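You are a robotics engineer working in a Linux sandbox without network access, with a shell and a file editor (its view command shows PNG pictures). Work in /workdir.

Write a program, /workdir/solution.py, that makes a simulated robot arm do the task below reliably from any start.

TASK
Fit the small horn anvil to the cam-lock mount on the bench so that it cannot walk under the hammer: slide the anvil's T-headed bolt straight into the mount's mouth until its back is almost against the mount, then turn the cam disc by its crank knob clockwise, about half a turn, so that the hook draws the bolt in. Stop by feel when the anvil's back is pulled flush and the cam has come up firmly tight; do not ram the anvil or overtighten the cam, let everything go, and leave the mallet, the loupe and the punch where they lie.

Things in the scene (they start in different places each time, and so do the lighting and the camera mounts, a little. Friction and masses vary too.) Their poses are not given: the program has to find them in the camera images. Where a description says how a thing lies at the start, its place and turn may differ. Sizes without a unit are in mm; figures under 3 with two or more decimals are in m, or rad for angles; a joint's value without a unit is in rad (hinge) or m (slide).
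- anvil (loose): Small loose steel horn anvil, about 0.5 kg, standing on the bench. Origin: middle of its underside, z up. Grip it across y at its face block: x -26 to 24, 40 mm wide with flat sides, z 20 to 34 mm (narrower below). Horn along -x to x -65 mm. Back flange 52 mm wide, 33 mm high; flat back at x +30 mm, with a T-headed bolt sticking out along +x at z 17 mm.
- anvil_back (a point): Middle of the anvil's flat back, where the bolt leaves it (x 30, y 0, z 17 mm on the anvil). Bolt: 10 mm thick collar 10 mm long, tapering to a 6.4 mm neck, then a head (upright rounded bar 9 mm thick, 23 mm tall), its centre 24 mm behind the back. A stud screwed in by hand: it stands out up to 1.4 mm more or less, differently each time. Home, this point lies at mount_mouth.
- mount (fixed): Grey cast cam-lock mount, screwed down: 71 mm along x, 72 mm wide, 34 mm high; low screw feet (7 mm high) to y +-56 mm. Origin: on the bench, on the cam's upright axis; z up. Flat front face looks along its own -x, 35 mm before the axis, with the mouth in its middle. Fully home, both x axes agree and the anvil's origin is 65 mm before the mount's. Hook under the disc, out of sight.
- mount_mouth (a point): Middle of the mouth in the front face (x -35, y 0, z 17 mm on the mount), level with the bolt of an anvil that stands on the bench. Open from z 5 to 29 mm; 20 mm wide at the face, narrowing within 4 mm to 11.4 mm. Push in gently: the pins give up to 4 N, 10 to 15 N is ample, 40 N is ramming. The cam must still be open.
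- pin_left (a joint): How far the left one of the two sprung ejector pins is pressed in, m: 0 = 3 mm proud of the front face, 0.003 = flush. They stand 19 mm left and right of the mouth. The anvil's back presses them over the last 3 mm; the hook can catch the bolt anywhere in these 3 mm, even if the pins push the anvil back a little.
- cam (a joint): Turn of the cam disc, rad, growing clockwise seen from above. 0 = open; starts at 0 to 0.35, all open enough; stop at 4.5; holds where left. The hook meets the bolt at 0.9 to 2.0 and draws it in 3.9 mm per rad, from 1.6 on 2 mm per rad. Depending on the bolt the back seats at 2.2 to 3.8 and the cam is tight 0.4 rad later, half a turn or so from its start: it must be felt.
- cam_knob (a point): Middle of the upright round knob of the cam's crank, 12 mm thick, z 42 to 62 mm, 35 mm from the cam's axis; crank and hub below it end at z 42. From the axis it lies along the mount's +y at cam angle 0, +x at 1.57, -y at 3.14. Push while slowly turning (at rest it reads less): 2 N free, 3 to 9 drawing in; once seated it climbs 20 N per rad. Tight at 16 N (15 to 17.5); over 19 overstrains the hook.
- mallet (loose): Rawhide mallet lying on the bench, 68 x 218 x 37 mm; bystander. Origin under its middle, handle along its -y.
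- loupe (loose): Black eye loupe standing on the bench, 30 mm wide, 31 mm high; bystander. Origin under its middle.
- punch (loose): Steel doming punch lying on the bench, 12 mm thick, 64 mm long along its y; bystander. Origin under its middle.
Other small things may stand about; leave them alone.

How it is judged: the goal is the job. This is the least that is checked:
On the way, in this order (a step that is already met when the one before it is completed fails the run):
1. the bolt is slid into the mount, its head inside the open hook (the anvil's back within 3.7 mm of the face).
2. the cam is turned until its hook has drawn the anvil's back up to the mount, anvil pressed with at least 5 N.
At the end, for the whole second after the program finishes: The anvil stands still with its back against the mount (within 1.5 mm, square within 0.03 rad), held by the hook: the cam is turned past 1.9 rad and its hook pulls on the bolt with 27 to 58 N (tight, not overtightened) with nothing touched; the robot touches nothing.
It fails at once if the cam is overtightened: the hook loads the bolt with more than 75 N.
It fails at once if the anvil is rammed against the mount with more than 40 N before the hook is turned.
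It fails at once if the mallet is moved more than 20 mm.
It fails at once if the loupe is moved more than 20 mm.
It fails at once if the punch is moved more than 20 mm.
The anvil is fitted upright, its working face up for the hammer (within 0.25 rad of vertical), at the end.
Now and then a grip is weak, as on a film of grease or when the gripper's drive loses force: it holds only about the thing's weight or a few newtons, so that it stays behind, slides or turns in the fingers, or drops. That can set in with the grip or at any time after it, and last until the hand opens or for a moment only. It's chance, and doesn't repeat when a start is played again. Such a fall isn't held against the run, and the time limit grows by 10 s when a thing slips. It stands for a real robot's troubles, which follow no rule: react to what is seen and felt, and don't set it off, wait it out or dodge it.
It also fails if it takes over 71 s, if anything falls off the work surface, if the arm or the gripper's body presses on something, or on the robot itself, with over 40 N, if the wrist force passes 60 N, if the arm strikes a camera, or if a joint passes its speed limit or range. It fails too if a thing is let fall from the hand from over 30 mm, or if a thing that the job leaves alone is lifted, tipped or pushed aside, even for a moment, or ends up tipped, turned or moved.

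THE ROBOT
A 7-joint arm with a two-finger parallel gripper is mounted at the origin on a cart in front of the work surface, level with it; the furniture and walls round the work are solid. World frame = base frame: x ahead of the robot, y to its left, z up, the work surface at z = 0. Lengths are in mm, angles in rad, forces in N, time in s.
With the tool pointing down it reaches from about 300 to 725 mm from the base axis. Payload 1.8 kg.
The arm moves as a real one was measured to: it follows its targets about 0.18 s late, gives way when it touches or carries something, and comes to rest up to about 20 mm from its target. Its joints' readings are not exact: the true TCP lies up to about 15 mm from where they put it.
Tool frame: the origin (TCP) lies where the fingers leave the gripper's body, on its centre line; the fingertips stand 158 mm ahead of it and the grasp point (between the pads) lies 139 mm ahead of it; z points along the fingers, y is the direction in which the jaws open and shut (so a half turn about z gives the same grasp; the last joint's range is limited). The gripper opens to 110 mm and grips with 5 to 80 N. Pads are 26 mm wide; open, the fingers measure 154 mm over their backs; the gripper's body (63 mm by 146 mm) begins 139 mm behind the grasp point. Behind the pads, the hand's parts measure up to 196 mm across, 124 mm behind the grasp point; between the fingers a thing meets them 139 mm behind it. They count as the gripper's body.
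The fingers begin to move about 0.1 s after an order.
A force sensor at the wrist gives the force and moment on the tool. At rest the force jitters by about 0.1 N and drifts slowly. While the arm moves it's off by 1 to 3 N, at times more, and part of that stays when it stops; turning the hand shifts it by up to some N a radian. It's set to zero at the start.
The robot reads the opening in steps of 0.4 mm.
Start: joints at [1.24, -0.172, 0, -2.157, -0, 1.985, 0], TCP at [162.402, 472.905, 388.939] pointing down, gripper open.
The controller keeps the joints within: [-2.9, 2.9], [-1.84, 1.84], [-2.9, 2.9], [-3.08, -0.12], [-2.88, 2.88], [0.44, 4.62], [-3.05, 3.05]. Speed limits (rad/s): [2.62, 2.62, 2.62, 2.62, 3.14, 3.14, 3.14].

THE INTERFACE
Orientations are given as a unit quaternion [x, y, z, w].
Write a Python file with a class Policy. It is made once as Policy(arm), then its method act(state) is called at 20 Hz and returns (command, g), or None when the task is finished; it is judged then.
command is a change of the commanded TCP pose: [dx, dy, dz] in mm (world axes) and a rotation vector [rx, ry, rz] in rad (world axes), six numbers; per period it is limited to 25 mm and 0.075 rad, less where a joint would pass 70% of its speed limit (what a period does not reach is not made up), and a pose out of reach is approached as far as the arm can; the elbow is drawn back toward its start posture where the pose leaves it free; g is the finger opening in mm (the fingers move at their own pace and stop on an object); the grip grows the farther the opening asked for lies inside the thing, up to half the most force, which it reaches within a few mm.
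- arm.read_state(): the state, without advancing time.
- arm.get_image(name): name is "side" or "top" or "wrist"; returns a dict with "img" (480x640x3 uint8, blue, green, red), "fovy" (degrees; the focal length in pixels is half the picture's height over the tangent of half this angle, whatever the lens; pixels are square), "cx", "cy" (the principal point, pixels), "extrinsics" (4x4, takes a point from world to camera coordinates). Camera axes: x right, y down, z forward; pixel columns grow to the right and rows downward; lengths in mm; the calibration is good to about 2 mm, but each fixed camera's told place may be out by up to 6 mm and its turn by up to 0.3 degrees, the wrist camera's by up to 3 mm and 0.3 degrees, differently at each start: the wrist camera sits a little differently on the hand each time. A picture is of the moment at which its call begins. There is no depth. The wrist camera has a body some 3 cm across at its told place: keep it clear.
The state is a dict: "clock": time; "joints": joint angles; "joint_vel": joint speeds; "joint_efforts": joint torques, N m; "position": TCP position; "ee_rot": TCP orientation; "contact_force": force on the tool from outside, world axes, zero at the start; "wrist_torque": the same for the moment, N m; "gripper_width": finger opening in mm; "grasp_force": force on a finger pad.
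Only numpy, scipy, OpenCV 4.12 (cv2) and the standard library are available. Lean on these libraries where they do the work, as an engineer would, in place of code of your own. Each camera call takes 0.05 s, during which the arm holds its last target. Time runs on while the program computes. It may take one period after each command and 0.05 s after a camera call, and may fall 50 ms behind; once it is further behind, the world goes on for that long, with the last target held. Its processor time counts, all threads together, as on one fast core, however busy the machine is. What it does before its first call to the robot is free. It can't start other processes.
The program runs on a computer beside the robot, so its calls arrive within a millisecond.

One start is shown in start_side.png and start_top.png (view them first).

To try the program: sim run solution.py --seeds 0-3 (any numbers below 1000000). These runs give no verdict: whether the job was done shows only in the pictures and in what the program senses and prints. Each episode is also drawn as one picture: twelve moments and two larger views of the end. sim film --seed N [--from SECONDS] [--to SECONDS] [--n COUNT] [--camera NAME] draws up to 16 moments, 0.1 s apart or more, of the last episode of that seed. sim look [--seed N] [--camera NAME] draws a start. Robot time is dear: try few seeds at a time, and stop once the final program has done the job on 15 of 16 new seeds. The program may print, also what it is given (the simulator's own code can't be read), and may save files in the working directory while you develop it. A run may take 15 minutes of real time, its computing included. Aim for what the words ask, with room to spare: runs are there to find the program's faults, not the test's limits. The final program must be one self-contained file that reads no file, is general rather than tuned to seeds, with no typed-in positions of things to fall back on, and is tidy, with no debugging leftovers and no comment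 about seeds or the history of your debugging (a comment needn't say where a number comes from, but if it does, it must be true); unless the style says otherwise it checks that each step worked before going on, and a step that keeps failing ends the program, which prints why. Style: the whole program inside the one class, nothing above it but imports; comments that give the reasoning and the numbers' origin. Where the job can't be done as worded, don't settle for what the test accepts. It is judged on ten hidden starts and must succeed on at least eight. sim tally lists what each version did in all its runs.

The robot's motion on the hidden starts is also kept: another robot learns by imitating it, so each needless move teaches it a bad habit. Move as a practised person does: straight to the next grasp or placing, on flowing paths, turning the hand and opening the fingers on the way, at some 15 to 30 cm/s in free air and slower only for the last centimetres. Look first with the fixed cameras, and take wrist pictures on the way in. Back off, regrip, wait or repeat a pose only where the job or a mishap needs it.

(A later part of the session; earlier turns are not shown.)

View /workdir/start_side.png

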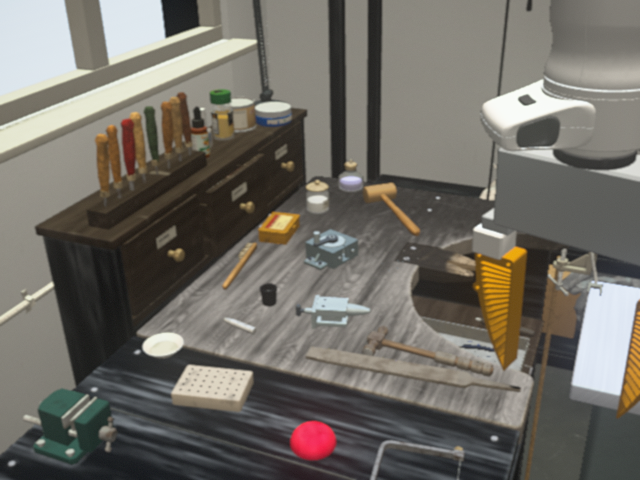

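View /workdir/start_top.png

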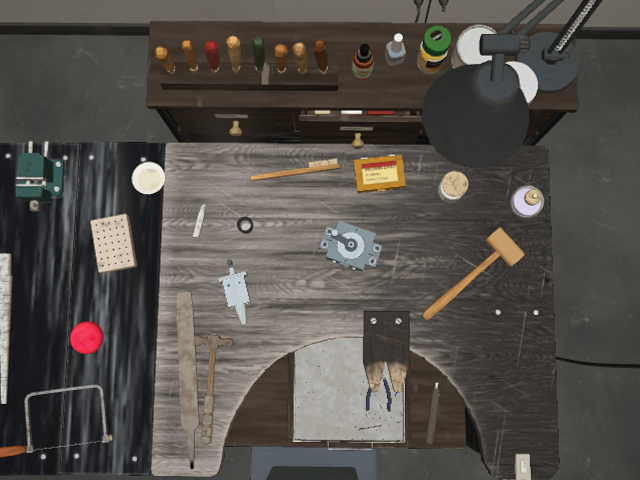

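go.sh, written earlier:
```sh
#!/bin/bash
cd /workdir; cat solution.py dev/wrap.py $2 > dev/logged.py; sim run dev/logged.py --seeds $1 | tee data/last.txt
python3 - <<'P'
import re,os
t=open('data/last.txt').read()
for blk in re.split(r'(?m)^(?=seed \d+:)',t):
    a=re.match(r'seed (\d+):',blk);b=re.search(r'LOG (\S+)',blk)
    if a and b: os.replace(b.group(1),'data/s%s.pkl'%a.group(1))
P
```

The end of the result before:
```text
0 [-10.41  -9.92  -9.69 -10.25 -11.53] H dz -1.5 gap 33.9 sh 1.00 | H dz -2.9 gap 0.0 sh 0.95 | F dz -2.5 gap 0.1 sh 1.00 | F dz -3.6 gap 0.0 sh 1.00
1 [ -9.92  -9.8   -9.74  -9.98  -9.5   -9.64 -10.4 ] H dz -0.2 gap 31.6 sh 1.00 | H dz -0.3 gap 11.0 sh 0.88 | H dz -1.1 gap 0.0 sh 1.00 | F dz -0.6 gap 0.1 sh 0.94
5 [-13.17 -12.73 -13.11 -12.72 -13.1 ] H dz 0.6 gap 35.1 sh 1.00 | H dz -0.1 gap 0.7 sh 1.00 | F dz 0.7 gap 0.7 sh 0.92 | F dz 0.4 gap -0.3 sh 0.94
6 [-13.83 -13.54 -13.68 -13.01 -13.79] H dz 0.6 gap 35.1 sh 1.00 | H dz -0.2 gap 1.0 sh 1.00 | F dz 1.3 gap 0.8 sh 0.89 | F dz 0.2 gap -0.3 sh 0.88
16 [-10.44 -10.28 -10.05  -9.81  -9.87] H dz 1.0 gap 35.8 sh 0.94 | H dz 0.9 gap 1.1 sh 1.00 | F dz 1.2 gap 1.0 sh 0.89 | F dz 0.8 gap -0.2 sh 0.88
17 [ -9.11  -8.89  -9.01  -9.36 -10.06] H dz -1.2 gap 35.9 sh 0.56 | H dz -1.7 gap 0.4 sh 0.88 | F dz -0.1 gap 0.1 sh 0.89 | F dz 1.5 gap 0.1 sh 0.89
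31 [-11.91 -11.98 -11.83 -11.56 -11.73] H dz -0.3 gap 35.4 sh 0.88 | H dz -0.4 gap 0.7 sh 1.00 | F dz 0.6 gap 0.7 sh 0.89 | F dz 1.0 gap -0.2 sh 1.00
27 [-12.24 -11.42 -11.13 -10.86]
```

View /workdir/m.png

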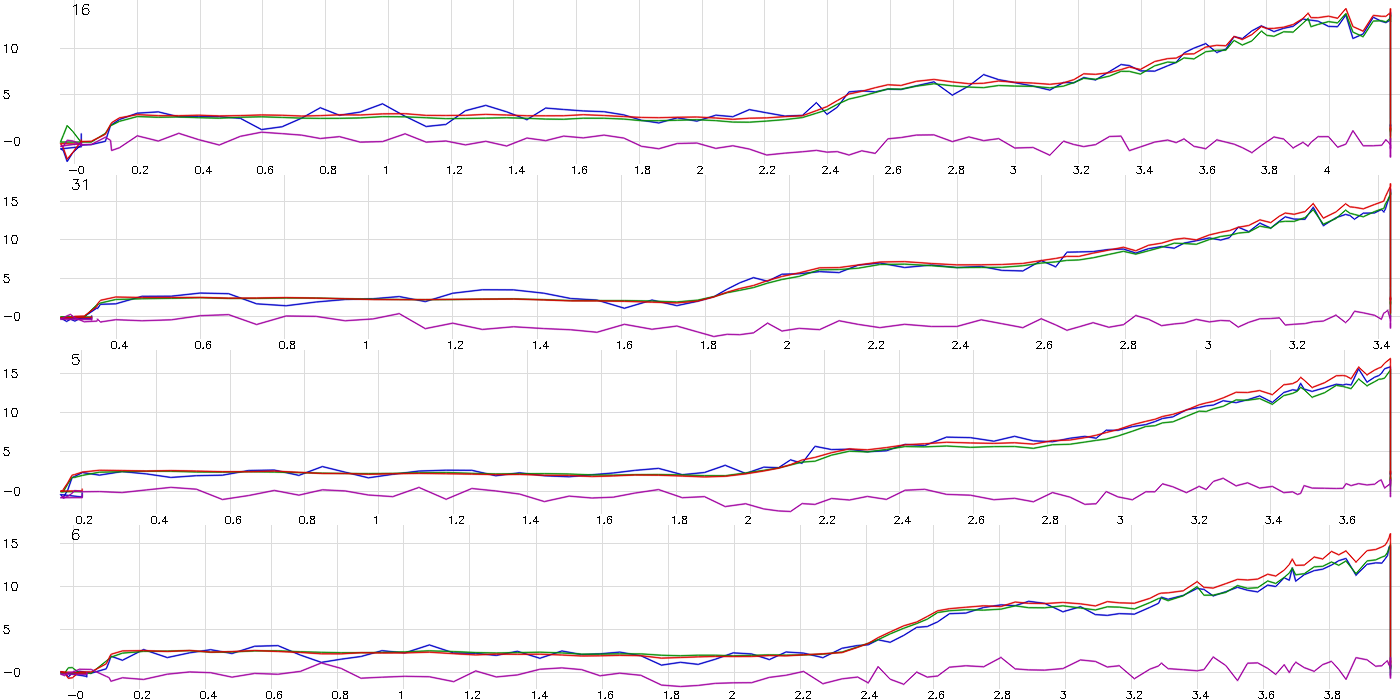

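```bash
cd /workdir && cat -n solution.py | sed -n 1,420p
```

```bash
cd /workdir && cat -n solution.py | sed -n '421,$p'; ls dev; cat dev/go.sh dev/wrap.py; sim tally
```

```text
     1	import cv2
     2	import numpy as np
     3	from scipy.ndimage import uniform_filter1d
     4	from scipy.optimize import least_squares
     5	from scipy.spatial.transform import Rotation
     6	
     7	
     8	class Policy:
     9	    """Slides the anvil's bolt into the cam-lock mount and turns the cam tight by feel.
    10	
    11	    A pose is [x, y, z, yaw]: of a thing's origin, or of the point between the fingertips with
    12	    the tool pointing down. The top camera gives first guesses. The wrist camera corrects them
    13	    on the way in; it shares the error of the joint readings, so that error drops out.
    14	    Each step of the job is a generator that yields once per control period.
    15	    """
    16	
    17	    class Failed(Exception):
    18	        """A step keeps failing, or cannot be repeated safely."""
    19	
    20	    # From the task's description (mm, N, rad, s).
    21	    PERIOD = 0.05
    22	    FINGER = 158.0          # TCP to fingertips
    23	    TOP = 34.0              # height of the anvil and of the mount
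    24	    HOME = 65.0             # the anvil's origin before the mount's, when flush
    25	    BOLT = 30.0             # back to tip of the longest bolt: 24 + 4.5 + 1.4
    26	    CRANK = 35.0
    27	    SEATED = 9.5            # push on the knob, just over the most that drawing in takes
    28	    TIGHT = 15.0            # the push still rises a little, towards 16 N, while the arm stops
    29	
    30	    # Chosen from those sizes.
    31	    GRIP_Z = 13.0           # fingertips 7 below the face block, so that the pads cover its sides
    32	    KNOB_Z = 47.0           # fingertips 5 above the crank, 15 down the knob
    33	    CARRY_Z = 45.0          # the anvil's underside clears the tallest bystander (37)
    34	    STANDOFF = BOLT + 7.0   # back to face where the anvil is set down
    35	
    36	    AHEAD = np.array([550.0, 0, 0, 0])      # middle of the search over all the arm can reach
    37	
    38	    NOT_HOME = "the anvil has not stayed at the mount"
    39	
    40	    # The arm as a spring with dry friction, fitted to logged motion and joint torques.
    41	    LINKS = ((0, 333, 0), (0, 0, -1), (0, 316, 1), (82.5, 0, 1),
    42	             (-82.5, 384, -1), (0, 0, 1), (88, 0, 1))    # a, d, twist in quarter turns
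    43	    FLANGE = 83.5                                        # flange to TCP
    44	    JOINT_SPRING = np.diag([40.0, 30, 50, 25, 35, 25, 10])
    45	    FLANGE_SPRING = np.diag([400.0, 400, 400, 15, 15, 15])
    46	    JOINT_DAMPER = np.diag([4.0, 6, 5, 5, 3, 2, 1])
    47	    FLANGE_DAMPER = np.diag([37.0, 37, 37, 2, 2, 2])
    48	    FRICTION = np.array([0.74, 1.05, 0.62, 0.95, 0.6, 0.72, 0.43])
    49	    SAG = (2.6, 7.3)        # weight the arm does not carry by itself, at flange and elbow
    50	    LAG = 0.2
    51	
    52	    def __init__(self, arm):
    53	        self.arm = arm
    54	        self.shapes = {"anvil": self.anvil_shape(-24), "held": self.anvil_shape(18),
    55	                       "mount": self.mount_shape()}
    56	        self.camera_shift = 0.0
    57	        self.weight = 5.0
    58	        self.seated_at = np.inf
    59	        self.job = None
    60	
    61	    def act(self, state):
    62	        self.sense(state)
    63	        if self.job is None:
    64	            self.start_servo()
    65	            self.job = self.fit_anvil()
    66	        try:
    67	            next(self.job)
    68	        except StopIteration:
    69	            return None
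    70	        except self.Failed as why:
    71	            print("Stopped:", why)
    72	            return None
    73	        return self.servo(), self.opening
    74	
    75	    # ------------------------------------------------------------------ the job
    76	
    77	    def fit_anvil(self):
    78	        self.survey()
    79	        yield
    80	        for _ in range(4):
    81	            trouble = yield from self.pick()
    82	            if not trouble and not self.lined_up():
    83	                trouble = yield from self.carry()
    84	            trouble = trouble or (yield from self.slide_in())
    85	            if not trouble:
    86	                trouble = yield from self.go_to_knob(check_anvil=True)
    87	                if trouble != self.NOT_HOME:
    88	                    break
    89	            print("Taking a new grip:", trouble)
    90	            yield from self.let_go_and_look()
    91	        else:
    92	            raise self.Failed("the bolt could not be put into the mount: " + trouble)
    93	
    94	        for _ in range(3):
    95	            trouble = trouble or (yield from self.turn_cam())
    96	            yield from self.leave_knob(confirm=not trouble)
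    97	            if not trouble:
    98	                return
    99	            print("Going back to the knob:", trouble)
   100	            trouble = yield from self.go_to_knob()
   101	        raise self.Failed("the cam could not be turned tight")
   102	
   103	    def survey(self):
   104	        """Find both parts anywhere within the arm's reach, turned any way."""
   105	        view = self.look("top")
   106	        self.anvil = self.find("anvil", view, self.AHEAD, 400, np.pi)
   107	        self.mount = self.find("mount", view, self.AHEAD, 400, np.pi)
   108	        if self.anvil is None or self.mount is None:
   109	            raise self.Failed("the top camera does not show both the anvil and the mount")
   110	        self.cam = self.cam_angle(view)
   111	
   112	    def pick(self):
   113	        """Come down on the face block, the wrist camera on the bolt's side, and grip it."""
   114	        seen = False
   115	
   116	        def grip_pose():
   117	            return self.anvil + [0, 0, self.GRIP_Z, 0]
   118	
   119	        def look():
   120	            nonlocal seen
   121	            pose = self.find("anvil", self.look(), self.anvil, 30, 0.1)
   122	            if pose is not None:
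   123	                self.anvil, seen = pose, True
   124	
   125	        def trouble():
   126	            if not seen and self.goal[2] < self.anvil[2] + 50:
   127	                return "the wrist camera does not show the anvil"
   128	            if self.force[2] > 8:
   129	                return "the fingers met something on the way down"
   130	
   131	        # 12 mm of room on either side; wider would only come nearer to the bystanders.
   132	        self.opening = 64
   133	        above = np.r_[self.anvil[:2], np.clip(self.goal[2], self.anvil[2] + 60, self.anvil[2] + 90)]
   134	        stop = yield from self.travel([above], grip_pose, rounding=70, trouble=trouble,
   135	                                      looks={130: look, 60: look})
   136	        if stop:
   137	            return stop
   138	        yield from self.settle(2.5)
   139	        self.free = False
   140	        self.opening = 30
   141	        yield from self.wait(0.5, lambda: self.state["grasp_force"] > 25)
   142	        if not 35 < self.state["gripper_width"] < 44:
   143	            return "the fingers did not close on the face block"
   144	        self.held = self.relative(self.tip, self.anvil) * [1, 0, 1, 0]
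   145	        if not self.see_held(self.look()):
   146	            return "the anvil is not in the hand"
   147	        # The gripped anvil lies midway between the jaws, so any offset seen is the camera's own.
   148	        self.camera_shift += self.held[1]
   149	        self.held[1] = 0
   150	        self.gripped = self.held.copy()
   151	
   152	    def carry(self):
   153	        """Lift the anvil, take it round the mount and set it down in line with the mouth."""
   154	        floor, weights, seen = self.tip[2], [], False
   155	
   156	        def landing():
   157	            return self.hand_for_gap(self.STANDOFF)
   158	
   159	        def look():
   160	            nonlocal seen
   161	            view = self.look()
   162	            self.see_held(view)
   163	            seen |= self.see_mount(view)
   164	
   165	        def trouble():
   166	            if self.tip[2] > floor + 8 and self.tip[2] > landing()[2] + 3:
   167	                weights.append(-self.force[2])
   168	                self.load[2] = self.weight = np.clip(np.mean([5.0] * 4 + weights), 4, 8)
   169	            if self.state["gripper_width"] < 33 or len(weights) >= 4 and np.mean(weights[-4:]) < 1.5:
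   170	                return "the anvil has left the hand"
   171	            if np.linalg.norm(self.force) > 18:
   172	                return "the anvil met something on the way"
   173	
   174	        self.load[2] = self.weight
   175	        stop = yield from self.travel(self.way_round_mount(self.goal, landing()), landing,
   176	                                      rounding=50, speed=220, trouble=trouble,
   177	                                      looks={100: look, 40: look})
   178	        if stop:
   179	            return stop
   180	        if not seen:
   181	            return "the wrist camera does not show the mount"
   182	        if not (yield from self.set_down(15)):
   183	            return "the bench was not felt under the anvil"
   184	
   185	    def set_down(self, depth):
   186	        """Lower the anvil by up to `depth` until the bench takes half its weight."""
   187	        floor = self.goal[2] - depth
   188	        while self.force[2] < -self.weight / 2:
   189	            if self.goal[2] < floor:
   190	                return False
   191	            self.goal[2] -= np.clip(2 * (self.goal[2] - floor - 12), 14, 100) * self.dt
   192	            yield
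   193	        self.stay([2])
   194	        return True
   195	
   196	    def slide_in(self):
   197	        """Slide along the mount's axis until the back presses the pins, then let go.
   198	
   199	        The bolt's head has only 0.5 mm of room above and below, so the bench has to set its
   200	        height: the anvil rests on it with about 3 N, which also keeps the drag small.
   201	        """
   202	        axis = self.heading(self.mount[3])
   203	        self.yielding = np.array([[0.0, 0, 1], axis])
   204	        self.load[2] = self.weight - 3
   205	        view = self.look()
   206	        self.see_mount(view)
   207	        # An anvil that has slid in the air has most likely tipped as well.
   208	        if not self.see_held(view) or np.any(np.abs(self.held - self.gripped)[:3] > [2, 2, 4]):
   209	            return "the anvil has shifted in the hand"
   210	        for _ in range(3):
   211	            aim, rate, push = self.gap_by_hand(self.goal), 0.0, 0.0
   212	            while self.gap_by_hand(self.tip) > 2.0 and push < 12 and aim > -20:
   213	                rate = min(rate + 200 * self.dt, np.clip(2.5 * aim, 14, 45))
   214	                aim -= rate * self.dt
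   215	                line = self.hand_for_gap(aim)
   216	                self.goal[[0, 1, 3]] += 0.5 * (line - self.goal)[[0, 1, 3]]
   217	                push += 0.5 * (-self.force @ axis - push)
   218	                self.load[:2] += 0.3 * (0.7 * max(push, 0) * axis[:2] - self.load[:2])
   219	                self.load[2] += 0.12 * np.clip(self.force[2] + self.weight - 3, -3, 3)
   220	                yield
   221	            # Take the push off before letting go, so that the pins cannot fling the anvil.
   222	            self.stay([0, 1])
   223	            self.load[:2] = 0
   224	            yield
   225	            view = self.look()
   226	            if not (self.see_mount(view) and self.see_held(view)):
   227	                return "the wrist camera does not show the anvil at the mount"
   228	            if self.gap_seen(view, self.compose(view["hand"], self.held)) < 3.0:
   229	                yield from self.open_hand(54)
   230	                return None
   231	            if push >= 12:
   232	                break
   233	            # Short of the pins without resistance: the anvil has slid back in the fingers.
   234	        back = np.r_[self.hand_for_gap(self.STANDOFF)[:2], self.goal[2:]]
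   235	        yield from self.travel([], lambda: back, speed=60)
   236	        return "the bolt did not go in"
   237	
   238	    def let_go_and_look(self):
   239	        """After a mishap: put down what is still held, lift clear and find the anvil again."""
   240	        guess = self.anvil if self.free else np.r_[self.tip[:2], self.anvil[2], self.tip[3]]
   241	        if np.linalg.norm(self.force) > 8:
   242	            self.stay([0, 1, 2, 3])
   243	        if self.state["gripper_width"] > 35 and not self.free and self.force[2] < -2.5:
   244	            yield from self.set_down(self.tip[2] + self.held[2] - self.mount[2] + 15)
   245	        self.load[:] = 0
   246	        yield from self.open_hand(64)
   247	        for height, opening in ((80, 64), (140, 110)):
   248	            self.opening = opening
   249	            up = np.r_[self.goal[:2], max(self.goal[2], guess[2] + height), self.goal[3]]
   250	            yield from self.travel([], lambda: up)
   251	            yield from self.wait(0.15)
   252	            view = self.look()
   253	            self.see_mount(view)
   254	            pose = self.find("anvil", view, guess, 30, 0.1)
   255	            if pose is None:
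   256	                pose = self.find("anvil", view, guess, 1.2 * height, np.pi)
   257	            if pose is None and height > 100:
   258	                pose = self.find("anvil", self.look("top"), self.AHEAD, 400, np.pi)
   259	            if pose is not None:
   260	                self.anvil = pose
   261	                yield
   262	                return
   263	        raise self.Failed("the anvil is not to be seen standing upright")
   264	
   265	    def go_to_knob(self, check_anvil=False):
   266	        """Rise, turn the jaws across the crank and come down around the knob."""
   267	        gap = None
   268	
   269	        def look():
   270	            nonlocal gap
   271	            view = self.look()
   272	            if self.see_mount(view):
   273	                self.cam = self.cam_angle(view)
   274	            if check_anvil:
   275	                gap = self.see_anvil_at_mount(view)
   276	
   277	        def narrow():
   278	            self.opening = 34
   279	
   280	        def trouble():
   281	            if gap is not None and gap > 3.5:
   282	                return self.NOT_HOME
   283	            if self.force[2] > 8:
   284	                return "the fingers met something on the way to the knob"
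   285	
   286	        # The fingertips cross 20 above the knob; rounding the corners takes some of that away.
   287	        knob = self.knob_pose(self.cam)
   288	        way = np.array([np.r_[self.goal[:2], max(knob[2] + 35, self.goal[2])], knob[:3] + [0, 0, 35]])
   289	        length = np.linalg.norm(np.diff([self.goal[:3], *way, knob[:3]], axis=0), axis=1).sum()
   290	        stop = yield from self.travel(way, lambda: self.knob_pose(self.cam), rounding=44,
   291	                                      speed=200, trouble=trouble, turn=(0.15, 0.85),
   292	                                      looks={length - 40: look, 70: narrow})
   293	        if stop:
   294	            return stop
   295	        yield from self.settle(4.0, 0.3)
   296	
   297	    def turn_cam(self):
   298	        """Push the knob round until the cam is tight, the hand turning with the crank.
   299	
   300	        The jaws close to 2 mm more than the knob, so that it finds its own place on the pad
   301	        behind it and the arm cannot bind against the cam's bearing.
   302	
   303	        Under load the cam sticks and slips, and the push can sag by 4 N while the hook goes on
   304	        tightening. So the turn also ends when the hand has gone 0.55 rad past seating.
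   305	        Pulling tests on the anvil put the hook at about 45 N there, the middle of tight.
   306	        """
   307	        self.opening = 14
   308	        self.free = False
   309	        yield from self.wait(0.1)
   310	        start = aim = self.cam
   311	        rate, push, strongest, trouble = 0.0, 0.0, 0.0, None
   312	        while push < self.TIGHT and self.cam < self.seated_at + 0.55 and not trouble:
   313	            rate = min(rate + 3 * self.dt, np.clip(0.1 * (self.TIGHT - push), 0.3, 1.2))
   314	            aim += rate * self.dt
   315	            # The hand faces the way the knob really goes; what it lags behind becomes push.
   316	            facing = min(aim, self.cam + rate * self.LAG + 0.03)
   317	            along = self.heading(self.mount[3] - facing)
   318	            self.goal = self.knob_pose(facing) + np.r_[self.CRANK * (aim - facing) * along, 0]
   319	            self.load += 0.4 * (0.9 * push * along - self.load)
   320	            yield
   321	            x, y = self.relative(self.mount, self.tip)[:2]
   322	            self.cam += self.wrap(np.arctan2(x, y) - self.cam)
   323	            push += 0.7 * (self.push_on_knob() - push)
   324	            strongest = max(strongest, push)
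   325	            if push > self.SEATED and self.cam > 1.9:
   326	                self.seated_at = min(self.seated_at, self.cam)
   327	            if self.cam > start + 0.8 and strongest < 1 or aim > 5.2:
   328	                trouble = "the knob is not felt between the fingers"
   329	            if self.cam > start + 0.5 and self.state["gripper_width"] > 18:
   330	                trouble = "the jaws have given way"
   331	        # Ease off before opening: the arm is stretched by some 30 mm and would spring forward.
   332	        self.stay([0, 1, 3])
   333	        self.trim[:2] = 0
   334	        for share in (0.5, 0.4, 0, 0, 0, 0):
   335	            self.load *= share
   336	            yield
   337	        yield from self.open_hand(34)
   338	        # A tightening hook builds up over tenths of a radian; a jam or the end stop comes at once.
   339	        if not trouble and self.cam < self.seated_at + 0.15:
   340	            raise self.Failed(f"the cam has jammed at {self.cam:.1f} rad without drawing tight")
   341	        return trouble
   342	
   343	    def push_on_knob(self):
   344	        """Force along the knob's circle.
   345	
   346	        With one pad loaded, the grasp force (the mean of both) is half the push across the jaws,
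   347	        free of the wrist sensor's offsets. The wrist adds the part along the pad, and stands in
   348	        if it reads over 2 N more, as when the knob is not on the pad.
   349	        """
   350	        along, pad = self.heading(self.mount[3] - self.cam), self.turned[:, 0]
   351	        by_pad = (2 * self.state["grasp_force"] * abs(self.turned[:, 1] @ along)
   352	                  - (self.force @ pad) * (pad @ along))
   353	        return max(by_pad, -self.force @ along - 2)
   354	
   355	    def leave_knob(self, confirm):
   356	        """Lift off, opening the hand so that the camera sees the work between the fingers."""
   357	        up = np.r_[self.goal[:2], self.mount[2] + 82, self.goal[3]]
   358	        self.opening = 110
   359	        yield from self.travel([], lambda: up, speed=200)
   360	        yield from self.wait(0.15)
   361	        view = self.look()
   362	        if self.see_mount(view):
   363	            self.cam = self.cam_angle(view)
   364	            gap = self.see_anvil_at_mount(view) if confirm else None
   365	            if gap is not None and gap > 1.5:
   366	                raise self.Failed(f"the cam is tight but the anvil stands {gap:.1f} mm off")
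   367	
   368	    # ------------------------------------------------------------------ geometry of the job
   369	
   370	    def hand_for_gap(self, gap):
   371	        """Hand pose that puts the held anvil on the mount's axis, its back `gap` from the face."""
   372	        anvil = self.compose(self.mount, [-self.HOME - gap, 0, 0, 0])
   373	        return self.compose(anvil, self.relative(self.held, np.zeros(4)))
   374	
   375	    def gap_by_hand(self, hand):
   376	        return -self.relative(self.mount, self.compose(hand, self.held))[0] - self.HOME
   377	
   378	    def lined_up(self):
   379	        """Whether the held anvil already stands at the mouth, where it must not be lifted."""
   380	        x, y, _, yaw = self.relative(self.mount, self.compose(self.tip, self.held))
   381	        gap, head = -x - self.HOME, abs(y + 54 * np.sin(yaw))
   382	        return (-3 < gap < self.BOLT and head < 10
   383	                or -3 < gap < self.STANDOFF + 10 and head < 5 and abs(yaw) < 0.15)
   384	
   385	    def knob_pose(self, cam):
   386	        """Hand pose at the knob, jaws across the crank as far as the last joint allows."""
   387	        pose = self.compose(self.mount, [self.CRANK * np.sin(cam), self.CRANK * np.cos(cam),
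   388	                                         self.KNOB_Z, np.pi / 2 - cam])
   389	        pose[3] = max(pose[3], self.tip[3] + self.state["joints"][6] - 2.95)
   390	        return pose
   391	
   392	    def way_round_mount(self, start, end):
   393	        """Waypoints of the flattest bow that keeps the anvil from passing over the mount.
   394	
   395	        Should it drop, it then lands on the bench. The anvil's middle stays 88 from the cam's
   396	        axis (the mount's corner 50, the anvil's 38), its centre line 42 from the knob.
   397	        """
   398	        u = np.linspace(0, 1, 25)[:, None]
   399	        line = start + u * (end - start)
   400	        across = self.heading(np.arctan2(*(end - start)[1::-1]) + np.pi / 2)[:2]
   401	        spine = np.linspace(-60, 55, 8)[:, None, None] * np.c_[np.cos(line[:, 3]), np.sin(line[:, 3])]
   402	        knob = self.knob_pose(self.cam)[:2]
   403	        for bow in sorted(range(-150, 151, 10), key=abs):
   404	            xy = line[:, :2] + 4 * u * (1 - u) * bow * across
   405	            to_axis = np.linalg.norm(xy - self.mount[:2], axis=1)
   406	            to_knob = np.linalg.norm(xy + spine - knob, axis=2).min(axis=0)
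   407	            if (to_axis.min() >= min(88, to_axis[0]) and to_knob.min() >= min(42, to_knob[0])
   408	                    and np.linalg.norm(xy, axis=1).max() <= max(700, np.hypot(*start[:2]))):
   409	                return np.c_[xy, line[:, 2] + self.CARRY_Z]
   410	        return line[:, :3] + [0, 0, 75]
   411	
   412	    @staticmethod
   413	    def wrap(angle):
   414	        return (angle + np.pi) % (2 * np.pi) - np.pi
   415	
   416	    @staticmethod
   417	    def heading(yaw):
   418	        return np.array([np.cos(yaw), np.sin(yaw), 0.0])
   419	
   420	    @staticmethod
```

```text
   421	    def matrix(pose):
   422	        c, s = np.cos(pose[3]), np.sin(pose[3])
   423	        return np.array([[c, -s, 0, pose[0]], [s, c, 0, pose[1]], [0, 0, 1, pose[2]], [0, 0, 0, 1]])
   424	
   425	    def compose(self, frame, pose):
   426	        return np.r_[(self.matrix(frame) @ np.r_[pose[:3], 1])[:3], frame[3] + pose[3]]
   427	
   428	    def relative(self, frame, pose):
   429	        return np.r_[self.matrix(frame)[:3, :3].T @ (pose[:3] - frame[:3]),
   430	                     self.wrap(pose[3] - frame[3])]
   431	
   432	    # ------------------------------------------------------------------ moving
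   433	
   434	    def travel(self, waypoints, target, rounding=0, speed=290, looks=None, trouble=None,
   435	               turn=(0.0, 0.8)):
   436	        """One flowing move through `waypoints` to `target()`, which may change on the way.
   437	
   438	        `looks` maps a distance still to go to a function called once there. The hand turns over
   439	        the share `turn` of the way. The move ends early with what `trouble()` reports.
   440	        """
   441	        start, end = self.goal.copy(), target()
   442	        corners = np.vstack([start[:3], *waypoints, end[:3]])
   443	        run = np.r_[0, np.cumsum(np.linalg.norm(np.diff(corners, axis=0), axis=1))]
   444	        along = np.linspace(0, run[-1], max(int(run[-1]), 4))
   445	        path = np.column_stack([np.interp(along, run, column) for column in corners.T])
   446	        half = min(rounding // 2, len(path) - 1)
   447	        if half:
   448	            padded = np.pad(path, ((half, half), (0, 0)), "reflect", reflect_type="odd")
   449	            path = uniform_filter1d(padded, 2 * half + 1, axis=0)[half:-half]
   450	        share = np.clip((np.linspace(0, 1, len(path)) - turn[0]) / (turn[1] - turn[0]), 0, 1)
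   451	        share = uniform_filter1d(share, len(path) // 5 + 1, mode="nearest")
   452	        share = (share - share[0]) / (share[-1] - share[0])
   453	        path = np.c_[path, start[3] + (end[3] - start[3]) * share]
   454	
   455	        # Speed: at most 1.3 rad/s of turning, 900 mm/s2 in bends, 700 speeding up, 400 slowing.
   456	        steps = np.diff(path, axis=0)
   457	        length = np.linalg.norm(steps[:, :3], axis=1) + 1e-6
   458	        bend = np.linalg.norm(np.gradient(steps[:, :3] / length[:, None], axis=0), axis=1) / length
   459	        limit = np.minimum.reduce([np.full(len(length), float(speed)), np.sqrt(900 / (bend + 1e-9)),
   460	                                   1.3 * length / (np.abs(steps[:, 3]) + 1e-9)]) ** 2
   461	        run = np.cumsum(length) - length / 2
   462	        left = length.sum() - run
   463	        limit = np.minimum(1400 * run + np.minimum.accumulate(np.minimum(limit - 1400 * run, 0)),
   464	                           800 * left + np.minimum.accumulate(
   465	                               np.minimum(limit - 800 * left, 0)[::-1])[::-1])
   466	        times = np.r_[0, np.cumsum(length / np.sqrt(limit))]
   467	
   468	        looks = sorted((looks or {}).items(), key=lambda item: -item[0])
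   469	        shift, now = np.zeros(4), 0.0
   470	        while True:
   471	            now += self.dt
   472	            missing = target() - end - shift
   473	            shift += missing * min(0.3, 4.0 / (np.linalg.norm(missing[:3]) + 1e-9))
   474	            self.goal = np.array([np.interp(now, times, column) for column in path.T]) + shift
   475	            yield
   476	            why = trouble and trouble()
   477	            if why:
   478	                return why
   479	            if looks and np.interp(now, times[1:], left) < looks[0][0]:
   480	                looks.pop(0)[1]()
   481	            elif now >= times[-1] and np.linalg.norm(missing[:3]) < 1:
   482	                self.goal = target()
   483	                return None
   484	
   485	    def wait(self, seconds, done=None):
   486	        end = self.clock + seconds - 0.01
   487	        while self.clock < end and not (done and done()):
   488	            yield
   489	
   490	    def settle(self, tolerance, seconds=0.8):
   491	        yield from self.wait(seconds, lambda: np.linalg.norm(self.goal[:3] - self.tip[:3]) < tolerance)
   492	
   493	    def stay(self, axes):
   494	        """Make where the hand is its goal along these axes, as if it always had been."""
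   495	        for goal in [self.goal] + [goal for _, goal in self.trail]:
   496	            goal[axes] = self.tip[axes]
   497	
   498	    def open_hand(self, opening):
   499	        self.opening = opening
   500	        yield from self.wait(0.6, lambda: self.state["gripper_width"] > opening - 8)
   501	        self.load[:] = 0
   502	        self.yielding = np.zeros((0, 3))
   503	        self.free = True
   504	
   505	    # ------------------------------------------------------------------ sensing and servo
   506	
   507	    def sense(self, state):
   508	        first = self.job is None
   509	        self.state = state
   510	        self.dt = self.PERIOD if first else min(state["clock"] - self.trail[-1][0], 2 * self.PERIOD)
   511	        self.clock = state["clock"]
   512	        self.turned = Rotation.from_quat(state["ee_rot"]).as_matrix()
   513	        yaw = np.arctan2(self.turned[1, 0], self.turned[0, 0])
   514	        if not first:
   515	            yaw = self.tip[3] + self.wrap(yaw - self.tip[3])
   516	        self.tip = np.r_[state["position"] + self.FINGER * self.turned[:, 2], yaw]
   517	
   518	        # The force sensor has one offset that turns with the hand and one that does not. Both
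   519	        # are fitted to the readings of the empty hand, the slow ones counting most.
   520	        if first:
   521	            self.free = True
   522	            self.zero_fit = [1e-3 * np.eye(5), np.zeros(5)]
   523	        terms = np.c_[self.turned[:, :2], np.eye(3)]
   524	        reading = np.asarray(state["contact_force"], float)
   525	        normal, moment = self.zero_fit
   526	        self.force = reading - terms @ np.linalg.solve(normal, moment)
   527	        if self.free and abs(self.force[2]) < 3:
   528	            weight = 1 / (1 + (np.linalg.norm(state["joint_vel"]) / 0.15) ** 2)
   529	            normal += weight * terms.T @ terms
   530	            moment += weight * terms.T @ reading
   531	
   532	    def start_servo(self):
   533	        self.goal = self.tip.copy()
   534	        self.trail = [(self.clock - 1, self.goal.copy()), (self.clock - self.PERIOD, self.goal.copy())]
   535	        self.opening = self.state["gripper_width"]
   536	        self.load = np.zeros(3)             # force the fingertips are to exert
   537	        self.trim = np.zeros(6)
   538	        self.yielding = np.zeros((0, 3))    # directions in contact, where errors are not summed
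   539	        # The arm starts with its target upright and, as it sags, 4.5 mm above the reading.
   540	        self.sent = (self.state["position"] + [0, 0, 4.5], self.upright(self.tip[3]))
   541	
   542	    @staticmethod
   543	    def upright(yaw):
   544	        return Rotation.from_euler("xz", [np.pi, yaw])
   545	
   546	    def jacobians(self):
   547	        """Jacobians (in m) of the elbow, the flange and the fingertips."""
   548	        frame, frames = np.eye(4), []
   549	        for (a, d, twist), q in zip(self.LINKS, self.state["joints"]):
   550	            c, s, ct = np.cos(q), np.sin(q), 1 - abs(twist)
   551	            frame = frame @ [[c, -s, 0, a], [s * ct, c * ct, -twist, -twist * d],
   552	                             [s * twist, c * twist, ct, ct * d], [0, 0, 0, 1]]
   553	            frames.append(frame)
   554	        axes, origins = np.array(frames)[:, :3, 2], np.array(frames)[:, :3, 3]
   555	        flange = self.state["position"] - self.FLANGE * self.turned[:, 2]
   556	        elbow, flange, tips = (np.c_[np.cross(axes, point - origins) / 1000, axes].T
   557	                               for point in (origins[3], flange, self.tip[:3]))
   558	        elbow[:, 3:] = 0
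   559	        return elbow, flange, tips
   560	
   561	    def servo(self):
   562	        """The command that brings the fingertips to self.goal.
   563	
   564	        The arm is soft (about 0.5 N/mm) and its joints stick, so the target is set off by the
   565	        stretch that friction, weight and load need; feedback removes what is left.
   566	        """
   567	        self.trail = self.trail[-12:] + [(self.clock, self.goal.copy())]
   568	        times, goals = (np.array(column) for column in zip(*self.trail))
   569	        # A command acts about 0.1 s late. It is worked out for the goal of 0.1 s ago, whose speed
   570	        # and acceleration are known by now, so the hand runs 0.2 s behind the goal.
   571	        ago = np.array([0, 0.05, 0.1, 0.15, 0.2, 0.25])
   572	        past = np.column_stack([np.interp(self.clock - ago, times, column) for column in goals.T])
   573	        aim, due = past[2], past[4]
   574	        as_twist = np.array([[1e-3, 0, 0, 0], [0, 1e-3, 0, 0], [0, 0, 1e-3, 0],
   575	                             [0, 0, 0, 0], [0, 0, 0, 0], [0, 0, 0, 1]])
   576	        elbow, flange, tips = self.jacobians()
   577	        to_joints = np.linalg.pinv(tips)
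   578	        pace = to_joints @ as_twist @ (past[1] - past[3]) / 0.1
   579	        surge = to_joints @ as_twist @ (past[0] - 2 * past[2] + past[4]) / 0.01
   580	
   581	        tilt = (self.upright(due[3]) * Rotation.from_matrix(self.turned.T)).as_rotvec()
   582	        error = np.r_[(due[:3] - self.tip[:3]) / 1000, tilt]
   583	        slack = as_twist @ (past[3] - past[5]) / 0.1 - tips @ self.state["joint_vel"]
   584	        summed = np.r_[error[:3] - self.yielding.T @ (self.yielding @ error[:3]), tilt]
   585	        wanted = pace + self.LAM * to_joints @ summed
   586	        spring = flange.T @ self.FLANGE_SPRING @ flange + self.JOINT_SPRING
   587	        damper = flange.T @ self.FLANGE_DAMPER @ flange + self.JOINT_DAMPER
   588	        mass = self.M0 * flange[:3].T @ flange[:3] + self.M1 * elbow[:3].T @ elbow[:3]
   589	        torque = (self.FC * self.FRICTION * np.tanh(wanted / self.EPS) + mass @ surge
   590	                  + damper @ pace + self.SAG[0] * flange[2] + self.SAG[1] * elbow[2]
   591	                  + tips[:3].T @ self.load)
   592	        bound = np.array([0.012] * 3 + [0.04] * 3)
   593	        gain = self.KI * self.dt / (1 + (np.linalg.norm(pace) / 0.3) ** 2)
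   594	        self.trim = np.clip(self.trim + gain * np.clip(summed, -bound / 4, bound / 4), -bound, bound)
   595	        offset = (tips @ np.linalg.solve(spring, torque) + self.trim
   596	                  + np.clip(self.KP * error + self.KD * slack, -bound, bound))
   597	
   598	        turned = Rotation.from_rotvec(offset[3:]) * self.upright(aim[3])
   599	        position = aim[:3] + 1000 * offset[:3] - turned.apply([0, 0, self.FINGER])
   600	        move, turn = position - self.sent[0], (turned * self.sent[1].inv()).as_rotvec()
   601	        # Stay inside the controller's limits per period, or its target would differ from ours.
   602	        scale = 1 / max(1, np.linalg.norm(move) / 24.5, np.linalg.norm(turn) / 0.074)
   603	        self.sent = (self.sent[0] + scale * move, Rotation.from_rotvec(scale * turn) * self.sent[1])
   604	        return scale * np.r_[move, turn]
   605	
   606	    LAM, FC, EPS, KI, KP, KD, M0, M1 = 2.5, 0.95, 0.02, 1.2, 0.15, 0.1, 3.5, 12.0
   607	
   608	    # ------------------------------------------------------------------ seeing
   609	
   610	    @staticmethod
   611	    def edge(a, b, z, bright=1):
   612	        """Points along a straight edge, the thing on its left: x, y, z, direction, polarity."""
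   613	        a, b = np.array(a, float), np.array(b, float)
   614	        length = np.linalg.norm(b - a)
   615	        points = np.linspace(a, b, max(2, int(length / 1.5)))
   616	        return np.c_[points, np.tile([z, *(b - a) / length, 0, bright], (len(points), 1))]
   617	
   618	    @staticmethod
   619	    def ring(x, y, z, radius, bright):
   620	        a = np.linspace(0, 2 * np.pi, max(8, int(2 * radius)), endpoint=False)
   621	        return np.c_[x + radius * np.cos(a), y + radius * np.sin(a), 0 * a + z,
   622	                     -np.sin(a), np.cos(a), 0 * a, 0 * a + bright]
   623	
   624	    def anvil_shape(self, sides_from):
   625	        """Patches (outline, brightness) and edges as seen from above.
   626	
   627	        Sizes not in the task's description were measured in rectified wrist pictures. The sides
   628	        count only from x = `sides_from` on, as the pads cover the rest of a held anvil's.
   629	        """
   630	        patches = [([(-26, -20), (24, -20), (24, 20), (-26, 20)], 1.0),
   631	                   ([(24, -26), (30, -26), (30, 26), (24, 26)], 1.0),
   632	                   ([(-26, 10), (-45, 8), (-63, 3), (-63, -3), (-45, -8), (-26, -10)], 0.7),
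   633	                   ([(30, -5), (43, -5), (43, 5), (30, 5)], 0.6),
   634	                   ([(43, -3), (58, -5), (58, 5), (43, 3)], -0.4)]
   635	        # The edges are rounded, so they show up to 0.5 mm inside the stated sizes.
   636	        edges = [self.edge((sides_from, -19.5), (23, -19.5), 33.5),
   637	                 self.edge((23, 19.5), (sides_from, 19.5), 33.5),
   638	                 self.edge((-25.5, 18), (-25.5, 11), 33.5), self.edge((-25.5, -11), (-25.5, -18), 33.5),
   639	                 self.edge((29.7, -24), (29.7, -7), 33), self.edge((29.7, 7), (29.7, 24), 33),
   640	                 self.edge((24.7, -25.7), (29.3, -25.7), 33), self.edge((29.3, 25.7), (24.7, 25.7), 33),
   641	                 self.edge((11.3, 8), (12.7, 8), 34, -1), self.edge((14, 9.3), (14, 10.7), 34, -1),
   642	                 self.edge((12.7, 12), (11.3, 12), 34, -1), self.edge((10, 10.7), (10, 9.3), 34, -1),
   643	                 self.ring(12, -10, 34, 1.6, -1)]
   644	        return {"patches": patches, "box": (-72, 66, 34), "edges": np.vstack(edges)}
   645	
   646	    def mount_shape(self):
   647	        def disc(x, y, radius):
   648	            return self.ring(x, y, 0, radius, 0)[:, :2]
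   649	
   650	        patches = [([(-19, -55), (19, -55), (19, 55), (-19, 55)], 0.3),
   651	                   ([(-35, -36), (36, -36), (36, 36), (-35, 36)], 0.3),
   652	                   (disc(0, 0, 25), 1.0), (disc(0, 0, 12), -0.5), (disc(0, 0, 4), 0.3),
   653	                   ([(-5, 0), (5, 0), (11, 30), (0, 32)], -0.5), (disc(6, 35, 5), 0.8)]
   654	        patches += [(disc(x, y, 4), -0.5) for x in (-13, 13) for y in (-47, 47)]
   655	        edges = [self.edge((-35, 34), (-35, -34), 34, 0), self.edge((36, -34), (36, 34), 34, 0),
   656	                 self.edge((-33, -36), (-25, -36), 34, 0), self.edge((27, -36), (34, -36), 34, 0),
   657	                 self.edge((-25, 36), (-33, 36), 34, 0), self.edge((34, 36), (27, 36), 34, 0),
   658	                 self.ring(0, 0, 34, 24.6, 1), self.ring(0, 0, 42.5, 5.2, 1),
   659	                 self.ring(30.4, 0, 34, 1.5, -1), self.ring(-30, 0, 34, 1.5, -1)]
   660	        return {"patches": patches, "box": (-44, 45, 63), "edges": np.vstack(edges)}
   661	
   662	    def look(self, camera="wrist"):
   663	        """A picture with its projection, and the hand's pose at that moment."""
   664	        state = self.arm.read_state()
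   665	        shot = self.arm.get_image(camera)
   666	        self.sense(self.arm.read_state())
   667	        focal = 240 / np.tan(np.radians(shot["fovy"]) / 2)
   668	        lens = np.array([[focal, 0, shot["cx"]], [0, focal, shot["cy"]], [0, 0, 1]])
   669	        blue, green, red = cv2.split(cv2.GaussianBlur(shot["img"].astype(np.float32), (0, 0), 0.7))
   670	        # Steel is bluer than wood under any of the lights; the fingers are a deep yellow.
   671	        layers = cv2.merge([(blue + green + red) / 3, 100 * cv2.log((blue + 10) / (red + 10))])
   672	        hidden = cv2.dilate((layers[..., 1] < -55).astype(np.uint8), np.ones((9, 9), np.uint8))
   673	        hidden[:9] = hidden[-9:] = hidden[:, :9] = hidden[:, -9:] = 1
   674	        turned = Rotation.from_quat(state["ee_rot"]).as_matrix()
   675	        hand = np.r_[state["position"] + self.FINGER * turned[:, 2],
   676	                     np.arctan2(turned[1, 0], turned[0, 0])]
   677	        placed = np.asarray(shot["extrinsics"])[:3]
   678	        if camera == "wrist":
   679	            placed = placed @ self.matrix(np.r_[self.camera_shift * self.heading(hand[3] + np.pi / 2), 0])
   680	        return {"P": lens @ placed, "layers": layers,
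   681	                "shown": 1 - hidden, "fixed": camera != "wrist", "hand": hand}
   682	
   683	    def project(self, view, pose, points):
   684	        seen = np.c_[points, np.ones(len(points))] @ (view["P"] @ self.matrix(pose)).T
   685	        return seen[:, :2] / seen[:, 2:]
   686	
   687	    @staticmethod
   688	    def sample(image, pixels):
   689	        pixels = pixels.astype(np.float32)
   690	        return cv2.remap(image, pixels[..., 0], pixels[..., 1], cv2.INTER_LINEAR)
   691	
   692	    def find(self, name, view, guess, reach, swing):
   693	        """Pose of a part within `reach` mm and `swing` rad of `guess`, or None."""
   694	        if swing > 0.2:
   695	            guess, _ = self.match(name, view, guess, reach, np.arange(-swing, swing, np.pi / 18), 3.0)
   696	            guess[3] = self.wrap(guess[3])
   697	            reach, swing = 6, 0.12
   698	        turns = np.linspace(-swing, swing, 5)
   699	        if view["fixed"]:
   700	            pose, score = self.match(name, view, guess, reach, turns, 1.5)
   701	            return pose if score > 0.5 else None
   702	        pose, share = self.fit_edges(name, view, guess)
   703	        if share < 0.8:
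   704	            other = self.fit_edges(name, view, self.match(name, view, guess, reach, turns, 1.5)[0])
   705	            pose, share = max((pose, share), other, key=lambda fit: fit[1])
   706	        return pose if share > 0.6 else None
   707	
   708	    def match(self, name, view, guess, reach, turns, cell):
   709	        """Best correlation of the part's top view with the picture laid flat at its height."""
   710	        shape = self.shapes[name]
   711	        back, front, side = shape["box"]
   712	        size = np.round([(front - back) / cell, 2 * side / cell]).astype(int)
   713	        bright, steel = np.zeros((2, 4 * size[1], 4 * size[0]), np.float32)
   714	        for outline, value in shape["patches"]:
   715	            corners = np.round((np.array(outline) - [back, -side]) * 4 / cell + 1.5).astype(np.int32)
   716	            cv2.fillPoly(bright, [corners], value)
   717	            cv2.fillPoly(steel, [corners], 1.0)
   718	        patterns = [cv2.resize(p, size, interpolation=cv2.INTER_AREA) for p in (bright, steel)]
   719	
   720	        shown = view["shown"].copy()
   721	        if name != "mount" and not view["fixed"]:   # the mount is steel too
   722	            top = np.array([(-35, -36, 34), (36, -36, 34), (36, 36, 34), (-35, 36, 34)])
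   723	            cv2.fillPoly(shown, [self.project(view, self.mount, top).astype(np.int32)], 0)
   724	        plain = np.median(view["layers"][::8, ::8][shown[::8, ::8] > 0], axis=0)
   725	        layers = cv2.blur((view["layers"] - plain) * shown[..., None], (1, 1) if view["fixed"] else (3, 3))
   726	        margin = int(np.ceil(reach / cell))
   727	        flat = np.array([[cell, 0, back - margin * cell], [0, cell, -side - margin * cell],
   728	                         [0, 0, self.TOP], [0, 0, 1]])
   729	        best = (guess, -1.0)
   730	        for turn in turns:
   731	            frame = guess + [0, 0, 0, turn]
   732	            image = cv2.warpPerspective(layers, view["P"] @ self.matrix(frame) @ flat, size + 2 * margin,
   733	                                        flags=cv2.INTER_LINEAR | cv2.WARP_INVERSE_MAP)
   734	            image[::2, ::2] += 2    # a grain, or blank areas would correlate with anything
   735	            scores = sum(cv2.matchTemplate(layer, pattern, cv2.TM_CCOEFF_NORMED)
   736	                         for layer, pattern in zip(cv2.split(image), patterns)) / 2
   737	            _, score, _, (x, y) = cv2.minMaxLoc(scores)
   738	            if score > best[1]:
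   739	                best = (self.compose(frame, [(x - margin) * cell, (y - margin) * cell, 0, 0]), score)
   740	        return best
   741	
   742	    def fit_edges(self, name, view, guess):
   743	        """Pose that lays the part's edges on the picture's, and the share of them that agree.
   744	
   745	        The part's known size gives its distance, and so the height of the bench.
   746	        """
   747	        edges, pose = self.shapes[name]["edges"], np.array(guess, float)
   748	        for reach in (7, 4, 2):
   749	            pixels = self.project(view, pose, edges[:, :3])
   750	            shown = self.sample(view["shown"], pixels[None])[0] > 0
   751	            if shown.mean() < 0.35:
   752	                return pose, 0.0
   753	            points, pixels, polarity = edges[shown, :3], pixels[shown], edges[shown, 6:]
   754	            along = self.project(view, pose, points + edges[shown, 3:6]) - pixels
   755	            inward = along[:, ::-1] * [1, -1] / np.linalg.norm(along, axis=1, keepdims=True)
   756	            offsets = np.arange(-reach - 0.75, reach + 0.76, 0.25)
   757	            profile = self.sample(view["layers"], pixels[:, None] + inward[:, None] * offsets[:, None])
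   758	            lighter, bluer = np.moveaxis(profile[:, 6:] - profile[:, :-6], 2, 0) * [[[1]], [[2]]]
   759	            strength = np.select([polarity > 0, polarity < 0], [np.maximum(lighter, bluer), -lighter],
   760	                                 np.hypot(lighter, bluer))
   761	            found = pixels + inward * offsets[3:-3][strength.argmax(axis=1), None]
   762	            clear = strength.max(axis=1) > 5
   763	
   764	            def misses(p):
   765	                return ((self.project(view, p, points) - found) * inward).sum(axis=1) * clear
   766	
   767	            fit = least_squares(misses, pose, loss="cauchy", f_scale=reach / 4,
   768	                                x_scale=[1, 1, 5, 0.03], max_nfev=8)
   769	            pose = fit.x
   770	        # Long edges still agree when slid along themselves, so both directions must fit, and so
   771	        # must the holes, which look the same whatever lies behind the part.
   772	        agree, lengthwise = clear & (np.abs(fit.fun) < 0.8), np.abs(edges[shown, 3]) > 0.7
   773	        groups = (lengthwise, ~lengthwise, polarity[:, 0] < 0)
   774	        return pose, min(agree[group].sum() / max(group.sum(), 8) for group in groups)
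   775	
   776	    def cam_angle(self, view):
   777	        """The crank is the dark spoke over the bright disc."""
   778	        angles, radii = np.meshgrid(np.arange(-1, 5.2, 0.02), np.arange(14, 24, 2), indexing="ij")
   779	        points = np.c_[(radii * np.sin(angles)).ravel(), (radii * np.cos(angles)).ravel(),
   780	                       np.full(angles.size, 41.0)]
   781	        pixels = self.project(view, self.mount, points).reshape(*angles.shape, 2)
   782	        bright = np.where(self.sample(view["shown"], pixels), self.sample(view["layers"], pixels)[..., 0], 255)
   783	        return angles[uniform_filter1d(bright.mean(axis=1), 29).argmin(), 0]
   784	
   785	    def see_mount(self, view):
   786	        pose = self.find("mount", view, self.mount, 30, 0.06)
   787	        if pose is not None:
   788	            self.mount = pose
   789	        return pose is not None
   790	
   791	    def see_held(self, view):
   792	        """Measure where the anvil sits in the hand; False if it is not about there."""
   793	        pose = self.find("held", view, self.compose(view["hand"], self.held), 14, 0.06)
   794	        if pose is not None:
   795	            self.held = self.relative(view["hand"], pose)
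   796	        return pose is not None
   797	
   798	    def see_anvil_at_mount(self, view):
   799	        """The gap that the anvil has been left with, or None if the picture does not show it."""
   800	        pose = self.find("anvil", view, self.compose(self.mount, [-self.HOME - 1, 0, 0, 0]), 14, 0.06)
   801	        if pose is None:
   802	            return None
   803	        self.anvil = pose
   804	        return self.gap_seen(view, pose)
   805	
   806	    def gap_seen(self, view, anvil):
   807	        """Gap from the top of the anvil's back to the mount's face, both taken at one distance."""
   808	        pixel = self.project(view, anvil, np.array([[30.0, 0, 33]]))[0]
   809	        plane = view["P"] @ self.matrix(self.mount) @ [[1, 0, 0], [0, 1, 0], [0, 0, 33], [0, 0, 1]]
   810	        x, _, w = np.linalg.solve(plane, np.r_[pixel, 1])
   811	        return -35 - x / w
armsim.py
calib.py
cam.py
dbg.py
endpic.py
fit1.py
fit2.py
fit3.py
go.sh
holes.py
inj_back.py
inj_pics.py
inj_pull.py
inj_same.py
kin.py
logged.py
meas.py
plot.py
probe0.py
probe1.py
refind.py
show.py
tservo.py
tvis.py
v.py
wrap.py
zcal.py
#!/bin/bash
cd /workdir; cat solution.py dev/wrap.py $2 > dev/logged.py; sim run dev/logged.py --seeds $1 | tee data/last.txt
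python3 - <<'P'
import re,os
t=open('data/last.txt').read()
for blk in re.split(r'(?m)^(?=seed \d+:)',t):
    a=re.match(r'seed (\d+):',blk);b=re.search(r'LOG (\S+)',blk)
    if a and b: os.replace(b.group(1),'data/s%s.pkl'%a.group(1))
P

import pickle, time
Base=Policy
class Policy(Base):
    def __init__(s,arm):
        s.L=[];s.I=[];s.E=[]
        outer=s
        class A:
            def read_state(a): return arm.read_state()
            def get_image(a,n):
                st=arm.read_state();im=arm.get_image(n);outer.I.append((n,st,dict(im,img=im['img'] if len(outer.I)<40 else outer.I[0][2]['img'])));return im
        super().__init__(A())
        np.set_printoptions(precision=2,suppress=True,linewidth=200)
    def fit_edges(s,name,view,guess):
        r=super().fit_edges(name,view,guess);s.E.append((s.clock,len(s.I)-1,name,np.array(guess),r[0],r[1]));return r
    def gap_seen(s,v,a):
        g=super().gap_seen(v,a);print('%.2f gap %.2f  yaw %.3f cam %.2f'%(s.clock,g,s.wrap(a[3]-s.mount[3]),s.cam));return g
    def act(s,st):
        r=super().act(st)
        g=s.job;names=[]
        while g is not None and hasattr(g,'gi_code'): names.append(g.gi_code.co_name);g=g.gi_yieldfrom
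        s.L.append(dict(s.state,goal=s.goal.copy(),tip=s.tip.copy(),force=s.force.copy(),load=s.load.copy(),trim=s.trim.copy(),g=s.opening,phase='/'.join(names[1:]),cam=getattr(s,'cam',0),mount=getattr(s,'mount',None),held=np.array(getattr(s,'held',np.zeros(4))),cp=s.sent[0],cr=s.sent[1].as_quat()))
        if r is not None and 'INJECT' in globals(): r=INJECT(s,r)
        if r is None:
            for n in('wrist','side'): s.arm.get_image(n)
            fn='data/r_%d.pkl'%(time.time()*1000);pickle.dump((s.L,s.I,s.E),open(fn,'wb'));print('seat %.2f peak %.1f'%(s.seated_at,max(2*l['grasp_force'] for l in s.L if 'turn_cam' in l['phase'] or l is s.L[0])),'LOG',fn,'t=%.1f'%s.clock)
        return r
version 1, dev/probe0.py: 2 runs, on seeds 0-1; peak wrist force 0 N, highest fall 0 mm, largest shift of a thing to be left alone 0 mm
version 2, dev/probe1.py: 1 runs, on seeds 0; peak wrist force 17 N, highest fall 0 mm, largest shift of a thing to be left alone 0 mm
version 3, dev/logged.py: 1 runs, on seeds 1; peak wrist force 16 N, highest fall 0 mm, largest shift of a thing to be left alone 0 mm
version 4, dev/logged.py: 1 runs, on seeds 0; peak wrist force 16 N, highest fall 0 mm, largest shift of a thing to be left alone 0 mm
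version 5, dev/logged.py: 1 runs, on seeds 0; peak wrist force 17 N, highest fall 0 mm, largest shift of a thing to be left alone 0 mm
version 6, dev/logged.py: 1 runs, on seeds 17; peak wrist force 17 N, highest fall 0 mm, largest shift of a thing to be left alone 0 mm
version 7, dev/logged.py: 1 runs, on seeds 0; peak wrist force 17 N, highest fall 0 mm, largest shift of a thing to be left alone 0 mm
version 8, dev/logged.py: 1 runs, on seeds 0; peak wrist force 25 N, highest fall 0 mm, largest shift of a thing to be left alone 0 mm
version 9, dev/logged.py: 1 runs, on seeds 0; peak wrist force 38 N, highest fall 0 mm, largest shift of a thing to be left alone 0 mm
version 10, dev/logged.py: 1 runs, on seeds 17; peak wrist force 40 N, highest fall 0 mm, largest shift of a thing to be left alone 0 mm
version 11, dev/logged.py: 2 runs, on seeds 6,16; peak wrist force 15 N, highest fall 0 mm, largest shift of a thing to be left alone 0 mm
version 12, dev/logged.py: 4 runs, on seeds 5,16,27,31; peak wrist force 18 N, highest fall 98 mm, largest shift of a thing to be left alone 0 mm
The program as it stands hasn't run.
```

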